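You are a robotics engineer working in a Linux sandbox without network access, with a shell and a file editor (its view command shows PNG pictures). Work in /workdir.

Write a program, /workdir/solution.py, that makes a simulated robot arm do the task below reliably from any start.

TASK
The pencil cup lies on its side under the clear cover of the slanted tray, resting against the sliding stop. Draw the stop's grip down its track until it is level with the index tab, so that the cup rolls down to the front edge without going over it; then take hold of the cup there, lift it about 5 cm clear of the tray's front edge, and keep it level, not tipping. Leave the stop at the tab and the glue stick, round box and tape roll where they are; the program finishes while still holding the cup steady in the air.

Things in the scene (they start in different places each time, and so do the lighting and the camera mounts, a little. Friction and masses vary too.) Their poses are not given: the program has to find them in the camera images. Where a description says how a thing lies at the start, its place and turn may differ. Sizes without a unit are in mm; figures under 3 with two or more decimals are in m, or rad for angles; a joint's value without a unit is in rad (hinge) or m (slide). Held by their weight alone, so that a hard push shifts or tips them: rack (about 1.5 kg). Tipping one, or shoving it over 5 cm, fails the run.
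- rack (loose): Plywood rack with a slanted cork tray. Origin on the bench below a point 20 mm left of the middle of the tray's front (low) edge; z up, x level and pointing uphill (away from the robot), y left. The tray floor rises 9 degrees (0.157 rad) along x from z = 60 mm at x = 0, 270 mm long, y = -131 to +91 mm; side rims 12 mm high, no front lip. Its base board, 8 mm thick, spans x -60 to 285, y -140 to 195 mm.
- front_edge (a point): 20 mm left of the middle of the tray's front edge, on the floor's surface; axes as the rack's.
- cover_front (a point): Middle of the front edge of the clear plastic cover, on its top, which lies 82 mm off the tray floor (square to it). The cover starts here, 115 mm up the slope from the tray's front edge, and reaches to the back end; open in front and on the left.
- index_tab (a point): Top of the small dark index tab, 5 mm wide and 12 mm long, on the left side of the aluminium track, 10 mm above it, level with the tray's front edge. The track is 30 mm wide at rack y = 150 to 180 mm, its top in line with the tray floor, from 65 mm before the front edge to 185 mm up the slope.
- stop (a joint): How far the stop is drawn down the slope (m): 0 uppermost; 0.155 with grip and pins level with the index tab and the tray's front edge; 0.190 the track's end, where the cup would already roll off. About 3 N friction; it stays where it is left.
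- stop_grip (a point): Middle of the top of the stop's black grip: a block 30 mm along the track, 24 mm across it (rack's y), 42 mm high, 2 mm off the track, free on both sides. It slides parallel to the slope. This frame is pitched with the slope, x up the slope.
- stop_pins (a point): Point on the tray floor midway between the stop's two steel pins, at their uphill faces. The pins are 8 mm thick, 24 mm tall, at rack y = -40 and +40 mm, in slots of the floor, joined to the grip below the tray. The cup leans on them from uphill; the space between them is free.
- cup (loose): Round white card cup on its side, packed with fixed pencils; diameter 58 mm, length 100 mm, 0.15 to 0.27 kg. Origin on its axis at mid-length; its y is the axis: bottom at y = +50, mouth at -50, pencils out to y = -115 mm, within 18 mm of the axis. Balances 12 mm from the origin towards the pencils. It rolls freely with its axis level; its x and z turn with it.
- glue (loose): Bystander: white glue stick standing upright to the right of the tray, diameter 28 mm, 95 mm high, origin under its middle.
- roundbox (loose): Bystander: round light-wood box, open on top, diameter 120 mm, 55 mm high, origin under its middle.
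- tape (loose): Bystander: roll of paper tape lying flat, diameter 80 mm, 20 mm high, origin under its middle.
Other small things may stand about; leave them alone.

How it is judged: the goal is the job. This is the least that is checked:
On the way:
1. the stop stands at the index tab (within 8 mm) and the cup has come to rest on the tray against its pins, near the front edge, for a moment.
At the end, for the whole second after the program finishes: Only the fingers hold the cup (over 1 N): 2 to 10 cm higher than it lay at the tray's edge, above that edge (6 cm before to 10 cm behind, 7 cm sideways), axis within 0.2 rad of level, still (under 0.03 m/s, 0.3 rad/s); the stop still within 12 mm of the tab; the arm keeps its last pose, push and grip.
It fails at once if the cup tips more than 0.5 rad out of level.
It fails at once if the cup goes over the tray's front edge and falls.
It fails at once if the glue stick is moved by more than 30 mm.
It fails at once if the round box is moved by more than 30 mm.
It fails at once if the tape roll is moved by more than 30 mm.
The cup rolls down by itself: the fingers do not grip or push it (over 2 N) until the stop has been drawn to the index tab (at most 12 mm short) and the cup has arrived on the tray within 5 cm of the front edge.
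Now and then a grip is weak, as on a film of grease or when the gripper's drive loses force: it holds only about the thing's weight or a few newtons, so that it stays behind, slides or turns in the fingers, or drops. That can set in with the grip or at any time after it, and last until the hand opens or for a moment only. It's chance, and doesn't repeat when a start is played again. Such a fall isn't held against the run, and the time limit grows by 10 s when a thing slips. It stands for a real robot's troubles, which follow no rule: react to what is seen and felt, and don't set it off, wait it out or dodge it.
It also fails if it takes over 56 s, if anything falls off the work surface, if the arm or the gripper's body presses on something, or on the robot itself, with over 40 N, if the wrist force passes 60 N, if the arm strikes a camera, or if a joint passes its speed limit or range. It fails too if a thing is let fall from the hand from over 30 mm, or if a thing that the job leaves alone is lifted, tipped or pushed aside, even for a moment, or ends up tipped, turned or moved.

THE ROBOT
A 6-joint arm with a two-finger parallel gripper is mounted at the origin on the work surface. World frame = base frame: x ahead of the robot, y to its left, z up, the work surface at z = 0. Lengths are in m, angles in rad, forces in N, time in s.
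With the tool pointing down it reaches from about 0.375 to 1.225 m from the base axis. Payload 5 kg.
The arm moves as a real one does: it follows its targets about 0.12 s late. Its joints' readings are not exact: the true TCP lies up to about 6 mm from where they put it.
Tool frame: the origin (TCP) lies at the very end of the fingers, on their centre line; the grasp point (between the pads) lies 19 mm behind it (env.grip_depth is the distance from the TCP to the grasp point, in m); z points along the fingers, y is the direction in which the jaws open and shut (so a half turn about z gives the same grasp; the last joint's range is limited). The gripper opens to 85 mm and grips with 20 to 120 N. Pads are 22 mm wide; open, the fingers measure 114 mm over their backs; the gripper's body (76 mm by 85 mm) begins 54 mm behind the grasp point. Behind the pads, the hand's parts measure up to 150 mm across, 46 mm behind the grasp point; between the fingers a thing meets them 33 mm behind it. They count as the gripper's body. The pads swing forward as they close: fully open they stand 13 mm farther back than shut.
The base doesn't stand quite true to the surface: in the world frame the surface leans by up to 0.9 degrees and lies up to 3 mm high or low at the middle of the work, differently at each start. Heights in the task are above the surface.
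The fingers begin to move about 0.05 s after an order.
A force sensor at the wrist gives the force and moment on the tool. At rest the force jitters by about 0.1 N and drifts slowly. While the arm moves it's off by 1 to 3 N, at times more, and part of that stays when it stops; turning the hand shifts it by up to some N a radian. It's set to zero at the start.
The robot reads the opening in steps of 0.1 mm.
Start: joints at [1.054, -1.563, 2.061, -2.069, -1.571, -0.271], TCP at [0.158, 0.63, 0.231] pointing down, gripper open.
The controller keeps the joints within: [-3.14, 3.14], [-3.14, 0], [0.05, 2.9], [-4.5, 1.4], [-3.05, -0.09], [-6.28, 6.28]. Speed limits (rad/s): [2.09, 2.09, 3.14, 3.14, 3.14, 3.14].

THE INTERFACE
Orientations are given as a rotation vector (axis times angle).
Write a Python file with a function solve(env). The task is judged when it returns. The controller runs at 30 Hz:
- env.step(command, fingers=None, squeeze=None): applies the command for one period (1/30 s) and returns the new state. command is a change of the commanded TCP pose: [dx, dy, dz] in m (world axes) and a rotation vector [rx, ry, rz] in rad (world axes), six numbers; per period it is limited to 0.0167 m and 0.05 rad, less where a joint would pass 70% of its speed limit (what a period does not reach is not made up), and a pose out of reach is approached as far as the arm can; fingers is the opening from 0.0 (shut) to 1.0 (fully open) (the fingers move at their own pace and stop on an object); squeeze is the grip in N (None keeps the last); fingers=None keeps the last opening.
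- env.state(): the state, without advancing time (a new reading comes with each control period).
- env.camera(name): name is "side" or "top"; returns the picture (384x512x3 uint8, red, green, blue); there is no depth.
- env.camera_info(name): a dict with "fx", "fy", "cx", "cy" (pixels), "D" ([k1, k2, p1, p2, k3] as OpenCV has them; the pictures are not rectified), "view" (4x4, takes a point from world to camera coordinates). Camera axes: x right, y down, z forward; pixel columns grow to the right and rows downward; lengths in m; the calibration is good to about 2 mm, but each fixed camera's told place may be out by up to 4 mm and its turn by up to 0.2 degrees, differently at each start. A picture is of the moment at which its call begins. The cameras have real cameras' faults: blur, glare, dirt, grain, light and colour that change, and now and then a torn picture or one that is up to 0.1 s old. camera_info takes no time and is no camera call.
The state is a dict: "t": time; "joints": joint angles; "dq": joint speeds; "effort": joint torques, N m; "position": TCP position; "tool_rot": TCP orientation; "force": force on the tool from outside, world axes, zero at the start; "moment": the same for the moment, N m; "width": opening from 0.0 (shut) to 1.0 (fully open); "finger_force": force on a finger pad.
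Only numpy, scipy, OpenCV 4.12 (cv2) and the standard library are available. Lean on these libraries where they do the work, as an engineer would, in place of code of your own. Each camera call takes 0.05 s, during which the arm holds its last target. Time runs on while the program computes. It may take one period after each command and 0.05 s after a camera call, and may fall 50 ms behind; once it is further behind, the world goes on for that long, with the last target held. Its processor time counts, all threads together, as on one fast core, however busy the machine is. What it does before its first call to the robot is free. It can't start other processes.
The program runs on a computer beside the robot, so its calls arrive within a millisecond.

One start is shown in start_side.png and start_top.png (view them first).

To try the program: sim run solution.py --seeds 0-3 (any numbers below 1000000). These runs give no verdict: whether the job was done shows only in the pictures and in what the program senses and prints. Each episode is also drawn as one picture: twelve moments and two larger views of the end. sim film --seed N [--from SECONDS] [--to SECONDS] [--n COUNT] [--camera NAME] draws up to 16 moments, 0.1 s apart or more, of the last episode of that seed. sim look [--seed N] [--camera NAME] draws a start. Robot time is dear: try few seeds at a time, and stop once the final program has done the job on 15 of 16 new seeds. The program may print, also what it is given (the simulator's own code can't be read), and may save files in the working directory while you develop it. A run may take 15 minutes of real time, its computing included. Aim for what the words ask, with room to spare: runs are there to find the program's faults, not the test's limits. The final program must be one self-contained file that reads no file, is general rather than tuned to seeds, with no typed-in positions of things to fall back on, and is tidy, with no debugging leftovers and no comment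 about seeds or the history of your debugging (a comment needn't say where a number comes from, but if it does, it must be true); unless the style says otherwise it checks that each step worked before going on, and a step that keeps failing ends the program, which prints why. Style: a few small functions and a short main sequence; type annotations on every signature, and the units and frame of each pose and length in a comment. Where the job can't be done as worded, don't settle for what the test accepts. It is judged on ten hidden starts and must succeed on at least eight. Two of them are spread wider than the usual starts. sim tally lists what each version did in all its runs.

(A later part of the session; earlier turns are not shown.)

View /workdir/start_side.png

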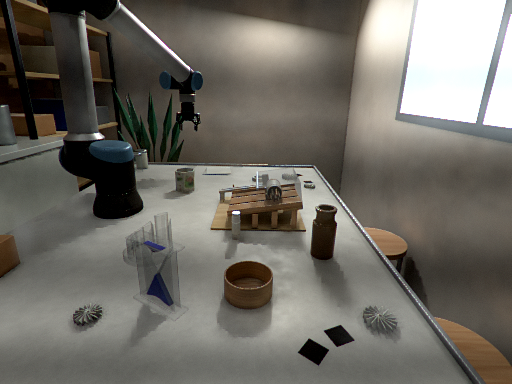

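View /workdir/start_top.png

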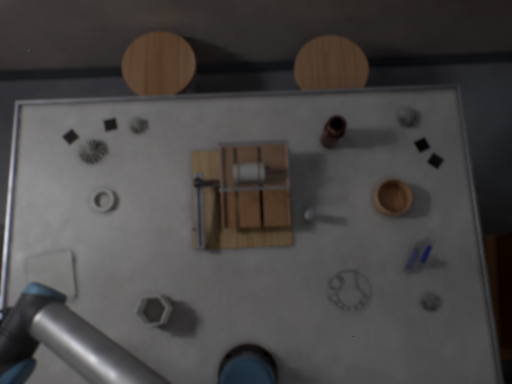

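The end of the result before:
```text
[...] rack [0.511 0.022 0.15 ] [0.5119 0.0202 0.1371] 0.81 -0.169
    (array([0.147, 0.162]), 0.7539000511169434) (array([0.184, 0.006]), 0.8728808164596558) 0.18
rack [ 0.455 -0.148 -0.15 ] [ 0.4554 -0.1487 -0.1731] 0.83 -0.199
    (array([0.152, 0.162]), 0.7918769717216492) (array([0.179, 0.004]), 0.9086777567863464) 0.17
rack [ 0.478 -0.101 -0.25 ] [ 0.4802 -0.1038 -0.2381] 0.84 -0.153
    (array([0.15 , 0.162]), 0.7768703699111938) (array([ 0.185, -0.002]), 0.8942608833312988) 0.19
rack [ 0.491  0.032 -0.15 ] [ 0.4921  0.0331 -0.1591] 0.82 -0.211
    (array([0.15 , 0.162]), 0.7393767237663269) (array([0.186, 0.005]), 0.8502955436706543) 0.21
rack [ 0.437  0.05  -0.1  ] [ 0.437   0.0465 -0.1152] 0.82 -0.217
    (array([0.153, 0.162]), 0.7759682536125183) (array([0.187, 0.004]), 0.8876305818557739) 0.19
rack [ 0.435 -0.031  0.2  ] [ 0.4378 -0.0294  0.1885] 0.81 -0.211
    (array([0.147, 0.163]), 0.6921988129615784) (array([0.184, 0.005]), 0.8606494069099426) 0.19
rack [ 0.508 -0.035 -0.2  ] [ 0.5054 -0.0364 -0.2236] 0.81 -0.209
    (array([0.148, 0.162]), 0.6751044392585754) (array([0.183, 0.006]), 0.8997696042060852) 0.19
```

```bash
cd /workdir; cat solution.py wrap.py > dev.py; sim run dev.py --seeds 0-1; ls pics logs; python3 -c "import matplotlib; print(matplotlib.__version__)"
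```

```text
seed 0: ran (31.2 s)
  peaks (forces smoothed over 0.04 s; joint_speed as a share of its limit): {'wrist_N': 21.64, 'joint_speed': 0.46}
  printed:
    key 31971
    rack [ 0.46   0.037 -0.25 ] [ 0.461   0.0338 -0.2435] 0.81 -0.169
    grip 0.1490000000000002 0.8494575023651123 cup (array([0.176, 0.004]), 0.8441686034202576) 0.15
    feel 2 0.0066 5.25
    feel 1 -0.0009 10.5167
    feel 0 0.0 14.5833
    width 0.0294115925058548
    give [ 8.01600738e-05  2.92633989e-05 -4.46856712e-04]
    rack [ 0.46   0.037 -0.25 ] [ 0.4612  0.0337 -0.2457] 0.78 -0.16
    grip (array([0.004, 0.164]), 0.5753480792045593)
    cup 0.02800000000000006 0.0060000000000001025 0.8011485934257507
    width 0.0562851288056206 29.9
seed 1: ran (34.4 s)
  peaks (forces smoothed over 0.04 s; joint_speed as a share of its limit): {'wrist_N': 21.72, 'joint_speed': 0.51}
  printed:
    key 10882
    rack [ 0.48  -0.036  0.25 ] [ 0.4779 -0.0367  0.2257] 0.82 -0.212
    grip 0.1490000000000002 0.8123557567596436 cup (array([0.189, 0.003]), 0.802349328994751) 0.15
    feel 2 0.0025 6.0167
    feel 1 -0.0073 12.0833
    feel 0 0.0134 17.8167
    width 0.0294115925058548
    give [-1.52175854e-04 -9.51006450e-05  1.07135315e-03]
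    rack [ 0.48  -0.036  0.25 ] [ 0.4785 -0.0367  0.2248] 0.86 -0.204
    grip (array([0.001, 0.165]), 0.8325101137161255)
    cup 0.03900000000000007 0.004000000000000101 0.8627033829689026
    width 0.0562851288056206 33.1
seed 0 drawn, picture: /workdir/pics/film_18_0.png
seed 1 drawn, picture: /workdir/pics/film_18_1.png
2 run
logs:
10882.pkl
31971.pkl

pics:
film_18_0.png
film_18_1.png
look_1.png
look_2.png
Traceback (most recent call last):
  File "<string>", line 1, in <module>
    import matplotlib; print(matplotlib.__version__)
    ^^^^^^^^^^^^^^^^^
ModuleNotFoundError: No module named 'matplotlib'
```

View /workdir/pics/film_18_1.png

```bash
cd /workdir; cat > plot.py <<'E'
import pickle,sys,cv2,numpy as np
def plot(key,t0=0,t1=99):
    d=pickle.load(open('logs/%s.pkl'%key,'rb'));L=[l for l in d['L'] if t0<=l['t']<=t1]
    t=np.array([l['t'] for l in L]);g=lambda k:np.array([l[k] for l in L]).reshape(len(L),-1)
    cmd=np.cumsum([l['cmd'][:3] for l in d['L']],0)+d['L'][0]['position'];cmd=cmd[[t0<=l['t']<=t1 for l in d['L']]]
    rows=[('force',g('force'),-8,8),('moment',g('moment'),-.5,.5),('pos-cmd mm',(g('position')-cmd)*1e3,-3,3),('width/ff',np.c_[g('width')*85,g('finger_force')],0,90),('pos',g('position'),-.2,.7)]
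    W,H=1900,260;out=[]
    for n,v,lo,hi in rows:
        im=np.full((H,W,3),255,np.uint8);X=lambda t_:(t_-t[0])/(t[-1]-t[0])*(W-1);Y=lambda y:(hi-np.clip(y,lo,hi))/(hi-lo)*(H-1)
        for s in range(int(t[0])+1,int(t[-1])+1): cv2.line(im,(int(X(s)),0),(int(X(s)),H),(225,)*3);cv2.putText(im,str(s),(int(X(s)),H-4),0,.4,(0,0,0))
        for y in np.linspace(lo,hi,9): cv2.line(im,(0,int(Y(y))),(W,int(Y(y))),(225,)*3);cv2.putText(im,'%.2g'%y,(0,int(Y(y))),0,.4,(0,0,0))
        for k in range(v.shape[1]): cv2.polylines(im,[np.c_[X(t),Y(v[:,k])].astype(np.int32)],False,[(0,0,255),(0,160,0),(255,0,0)][k],1,cv2.LINE_AA)
        cv2.putText(im,n,(50,15),0,.6,(0,0,0));out.append(im)
    return np.vstack(out)
if __name__=='__main__': cv2.imwrite('/tmp/p.png',plot(sys.argv[1],*map(float,sys.argv[2:])))
E
python3 plot.py 10882
```

View /tmp/p.png

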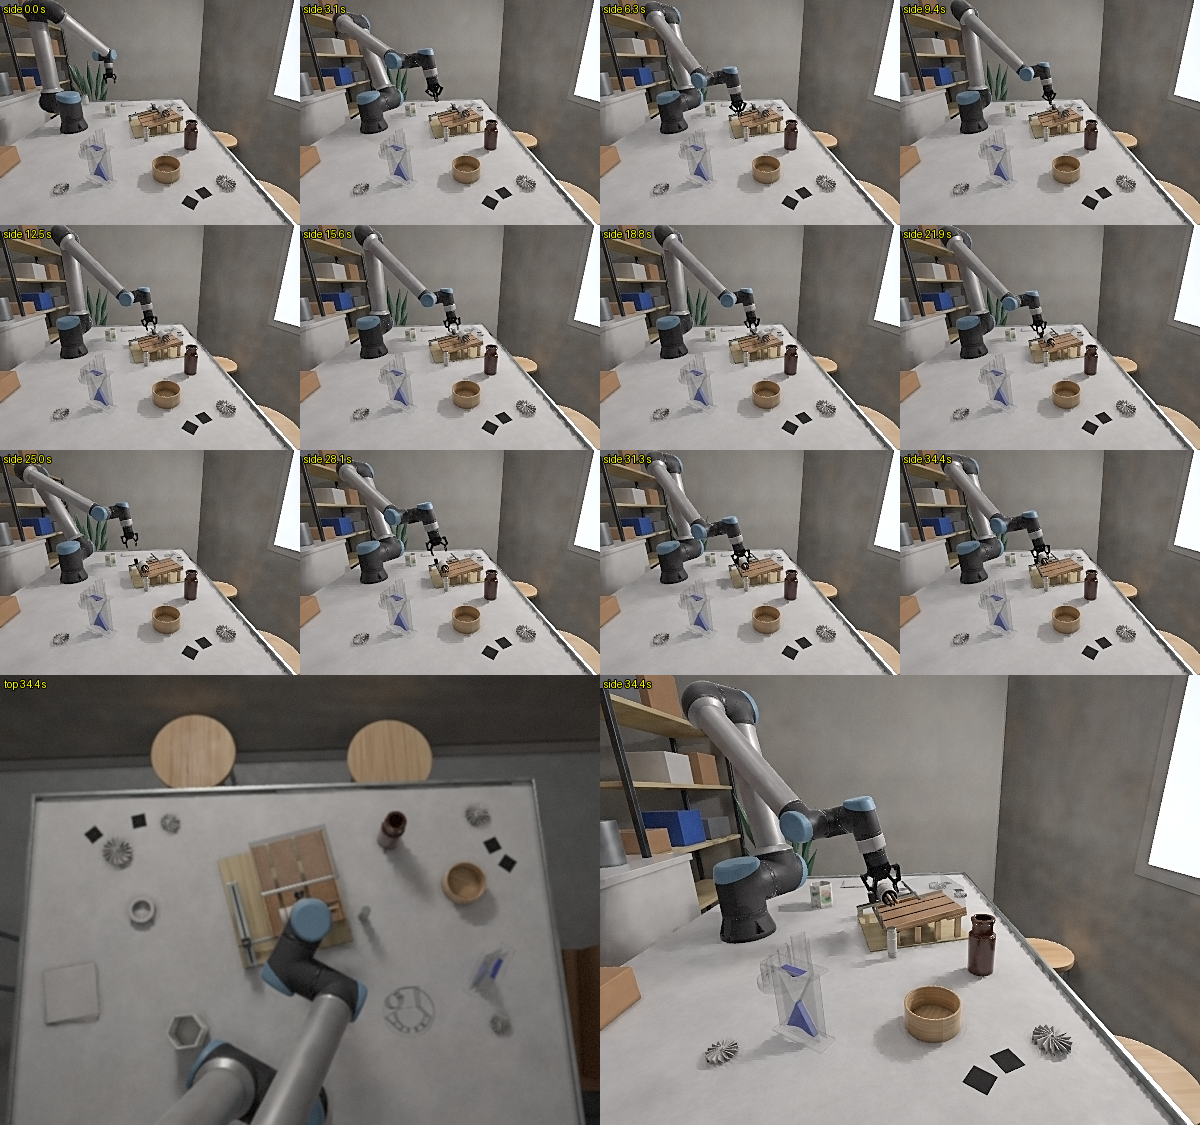

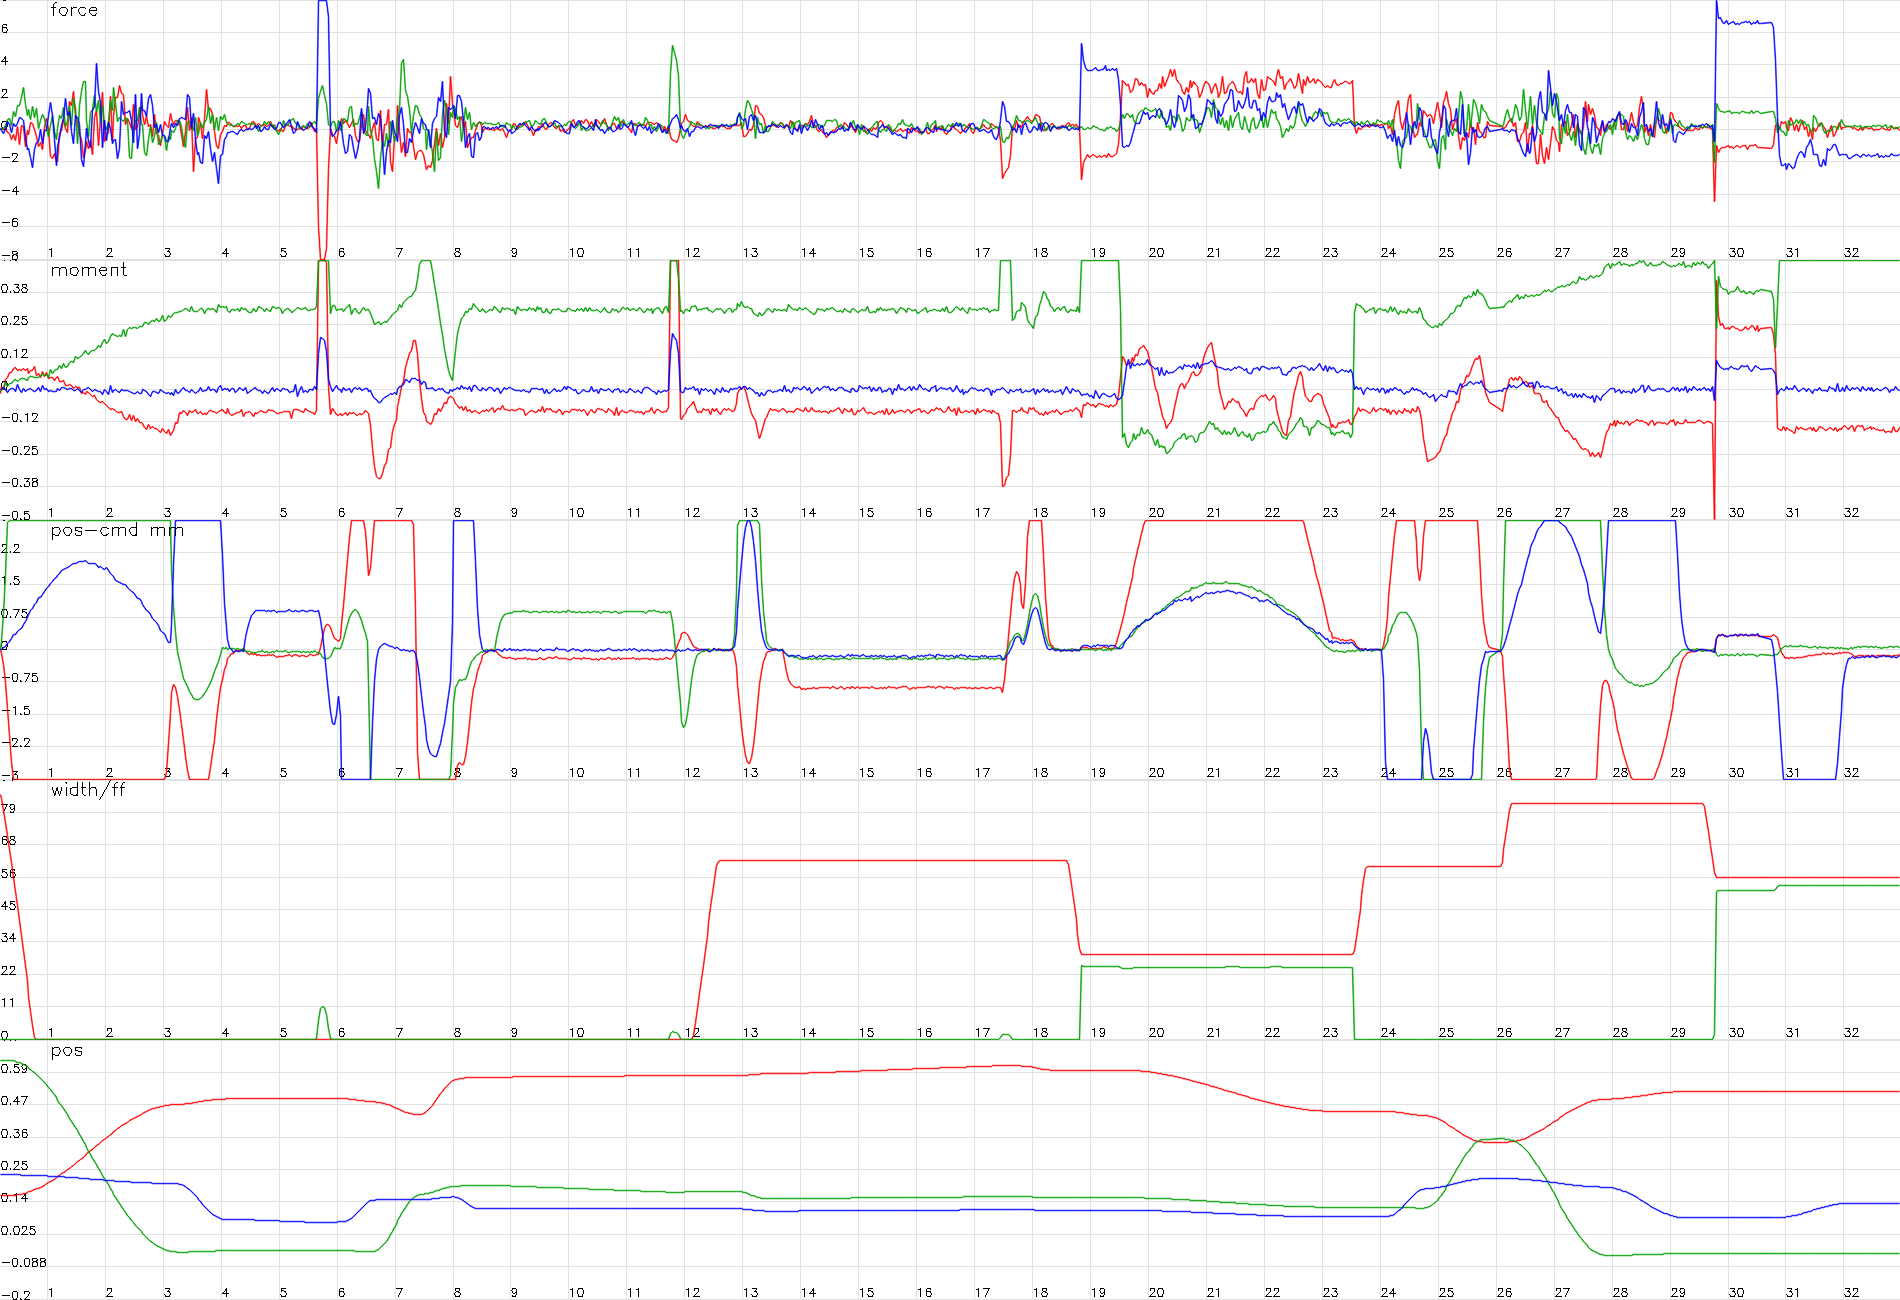

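```bash
cd /workdir; cat > t2.py <<'E'
import pickle,glob,cv2,numpy as np,solution as S
A=[]
for f in sorted(glob.glob('data/s*.pkl')):
    d=pickle.load(open(f,'rb'));img=np.median(d['top'],0).astype(np.float32);i=d['top_info']
    T=S.find_tray(img,i)
    o=S.sample(img,i,S.apply(T,S.grid(np.arange(.205,.105,-.0004),np.arange(.205,.125,-.0004),.044)));o=o/np.median(img)*150
    for s in(.14,.17): cv2.line(o,(0,int((.205-s)/.0004)),(30,int((.205-s)/.0004)),(255,0,0))
    A.append(o)
top=np.vstack([np.hstack(A[:8]),np.hstack(A[8:])])
R=[]
for k in (31971,10882):
    d=pickle.load(open('logs/%d.pkl'%k,'rb'));I=d['I'];med=lambda a:np.median([x[2] for x in I[a:a+3]],0).astype(np.float32)
    T=S.find_tray(med(0),d['top']);img=med(3)
    o=S.sample(img,d['top'],S.apply(T,S.grid(np.arange(.15,-.09,-.0006),np.arange(.21,-.15,-.0006),.04)))[:400,:600]/np.median(img)*150
    r=[o]
    for a in(6,9):
        c=S.project(d['side'],S.apply(T,[[.03,-.05,.05]]))[0].astype(int)
        r.append(cv2.resize(med(a)[c[1]-28:c[1]+22,c[0]-31:c[0]+31],(500,400),interpolation=cv2.INTER_CUBIC))
    R.append(np.hstack(r))
cv2.imwrite('/tmp/z.png',np.vstack([top]+R)[...,::-1].clip(0,255).astype(np.uint8))
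E
python3 t2.py >/dev/null
```

View /tmp/z.png

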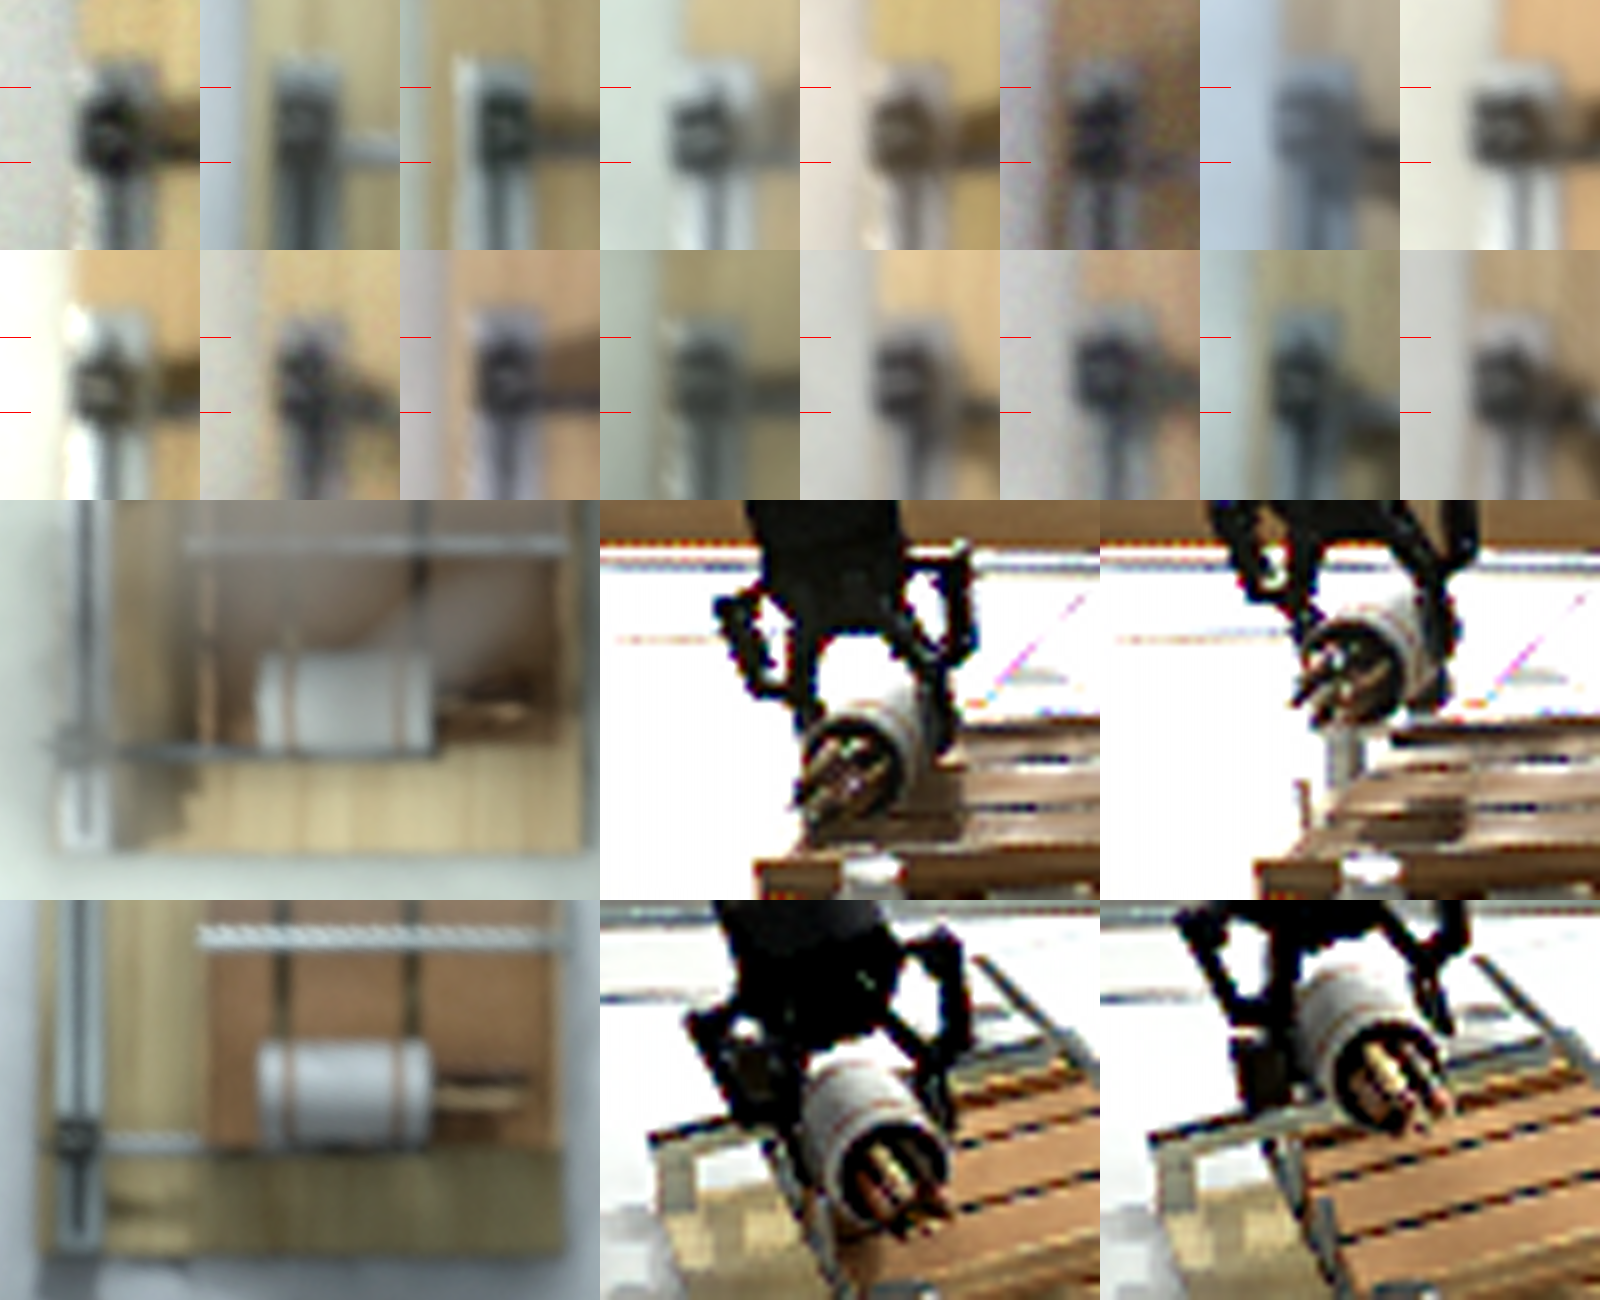

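```bash
cd /workdir; cat > t3.py <<'E'
import pickle,glob,cv2,numpy as np,solution as S,io,contextlib
C=[]
for f in sorted(glob.glob('data/s*.pkl')):
    d=pickle.load(open(f,'rb'));img=np.median(d['top'],0).astype(np.float32);C.append((img,img,d['top_info']))
for k in (31971,10882):
    d=pickle.load(open('logs/%d.pkl'%k,'rb'));I=d['I'];med=lambda a:np.median([x[2] for x in I[a:a+3]],0).astype(np.float32);C.append((med(0),med(3),d['top']))
for a,img,i in C:
    with contextlib.redirect_stdout(io.StringIO()): T=S.find_tray(a,i)
    l=np.log(cv2.GaussianBlur(img,(0,0),.7)+4);s=''
    for ch in (l[...,2],l[...,2]-l[...,0],l[...,2]-.7*l[...,0]):
        p,sc=S.find_block(ch,i,T,(0,.22),(-.05,.05),.033,(.058,.1),.012);s+='%6.0f %3.0f %.2f |'%(*p*1e3,sc)
    print(s)
E
python3 t3.py
```

```text
   179  -2 0.92 |   178  -6 0.88 |   179  -4 0.94 |
   190   3 0.81 |   180   1 0.84 |   185   3 0.91 |
   185   3 0.89 |   181   0 0.83 |   183   1 0.90 |
   176   5 0.85 |   178  -2 0.81 |   177   3 0.88 |
   180   9 0.94 |   178   4 0.87 |   179   6 0.94 |
   175   4 0.92 |   177   0 0.80 |   175   3 0.92 |
   189   2 0.86 |   180  -4 0.73 |   185   0 0.91 |
   180  -1 0.93 |   180  -7 0.88 |   180  -4 0.94 |
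   177   5 0.90 |   176  -2 0.85 |   177   1 0.93 |
   185   6 0.88 |   179   2 0.80 |   181   4 0.92 |
   179   5 0.91 |   179   0 0.85 |   179   2 0.94 |
   186  -1 0.90 |   180  -4 0.77 |   183  -3 0.92 |
   187   5 0.86 |   178   0 0.80 |   183   3 0.92 |
   188   5 0.89 |   180   1 0.79 |   185   3 0.92 |
   184   6 0.87 |   177   1 0.81 |   181   4 0.92 |
   184   6 0.90 |   177   2 0.84 |   181   4 0.94 |
    28   6 0.81 |    26   3 0.79 |    26   5 0.84 |
    40   4 0.87 |    32   2 0.85 |    36   3 0.90 |
```

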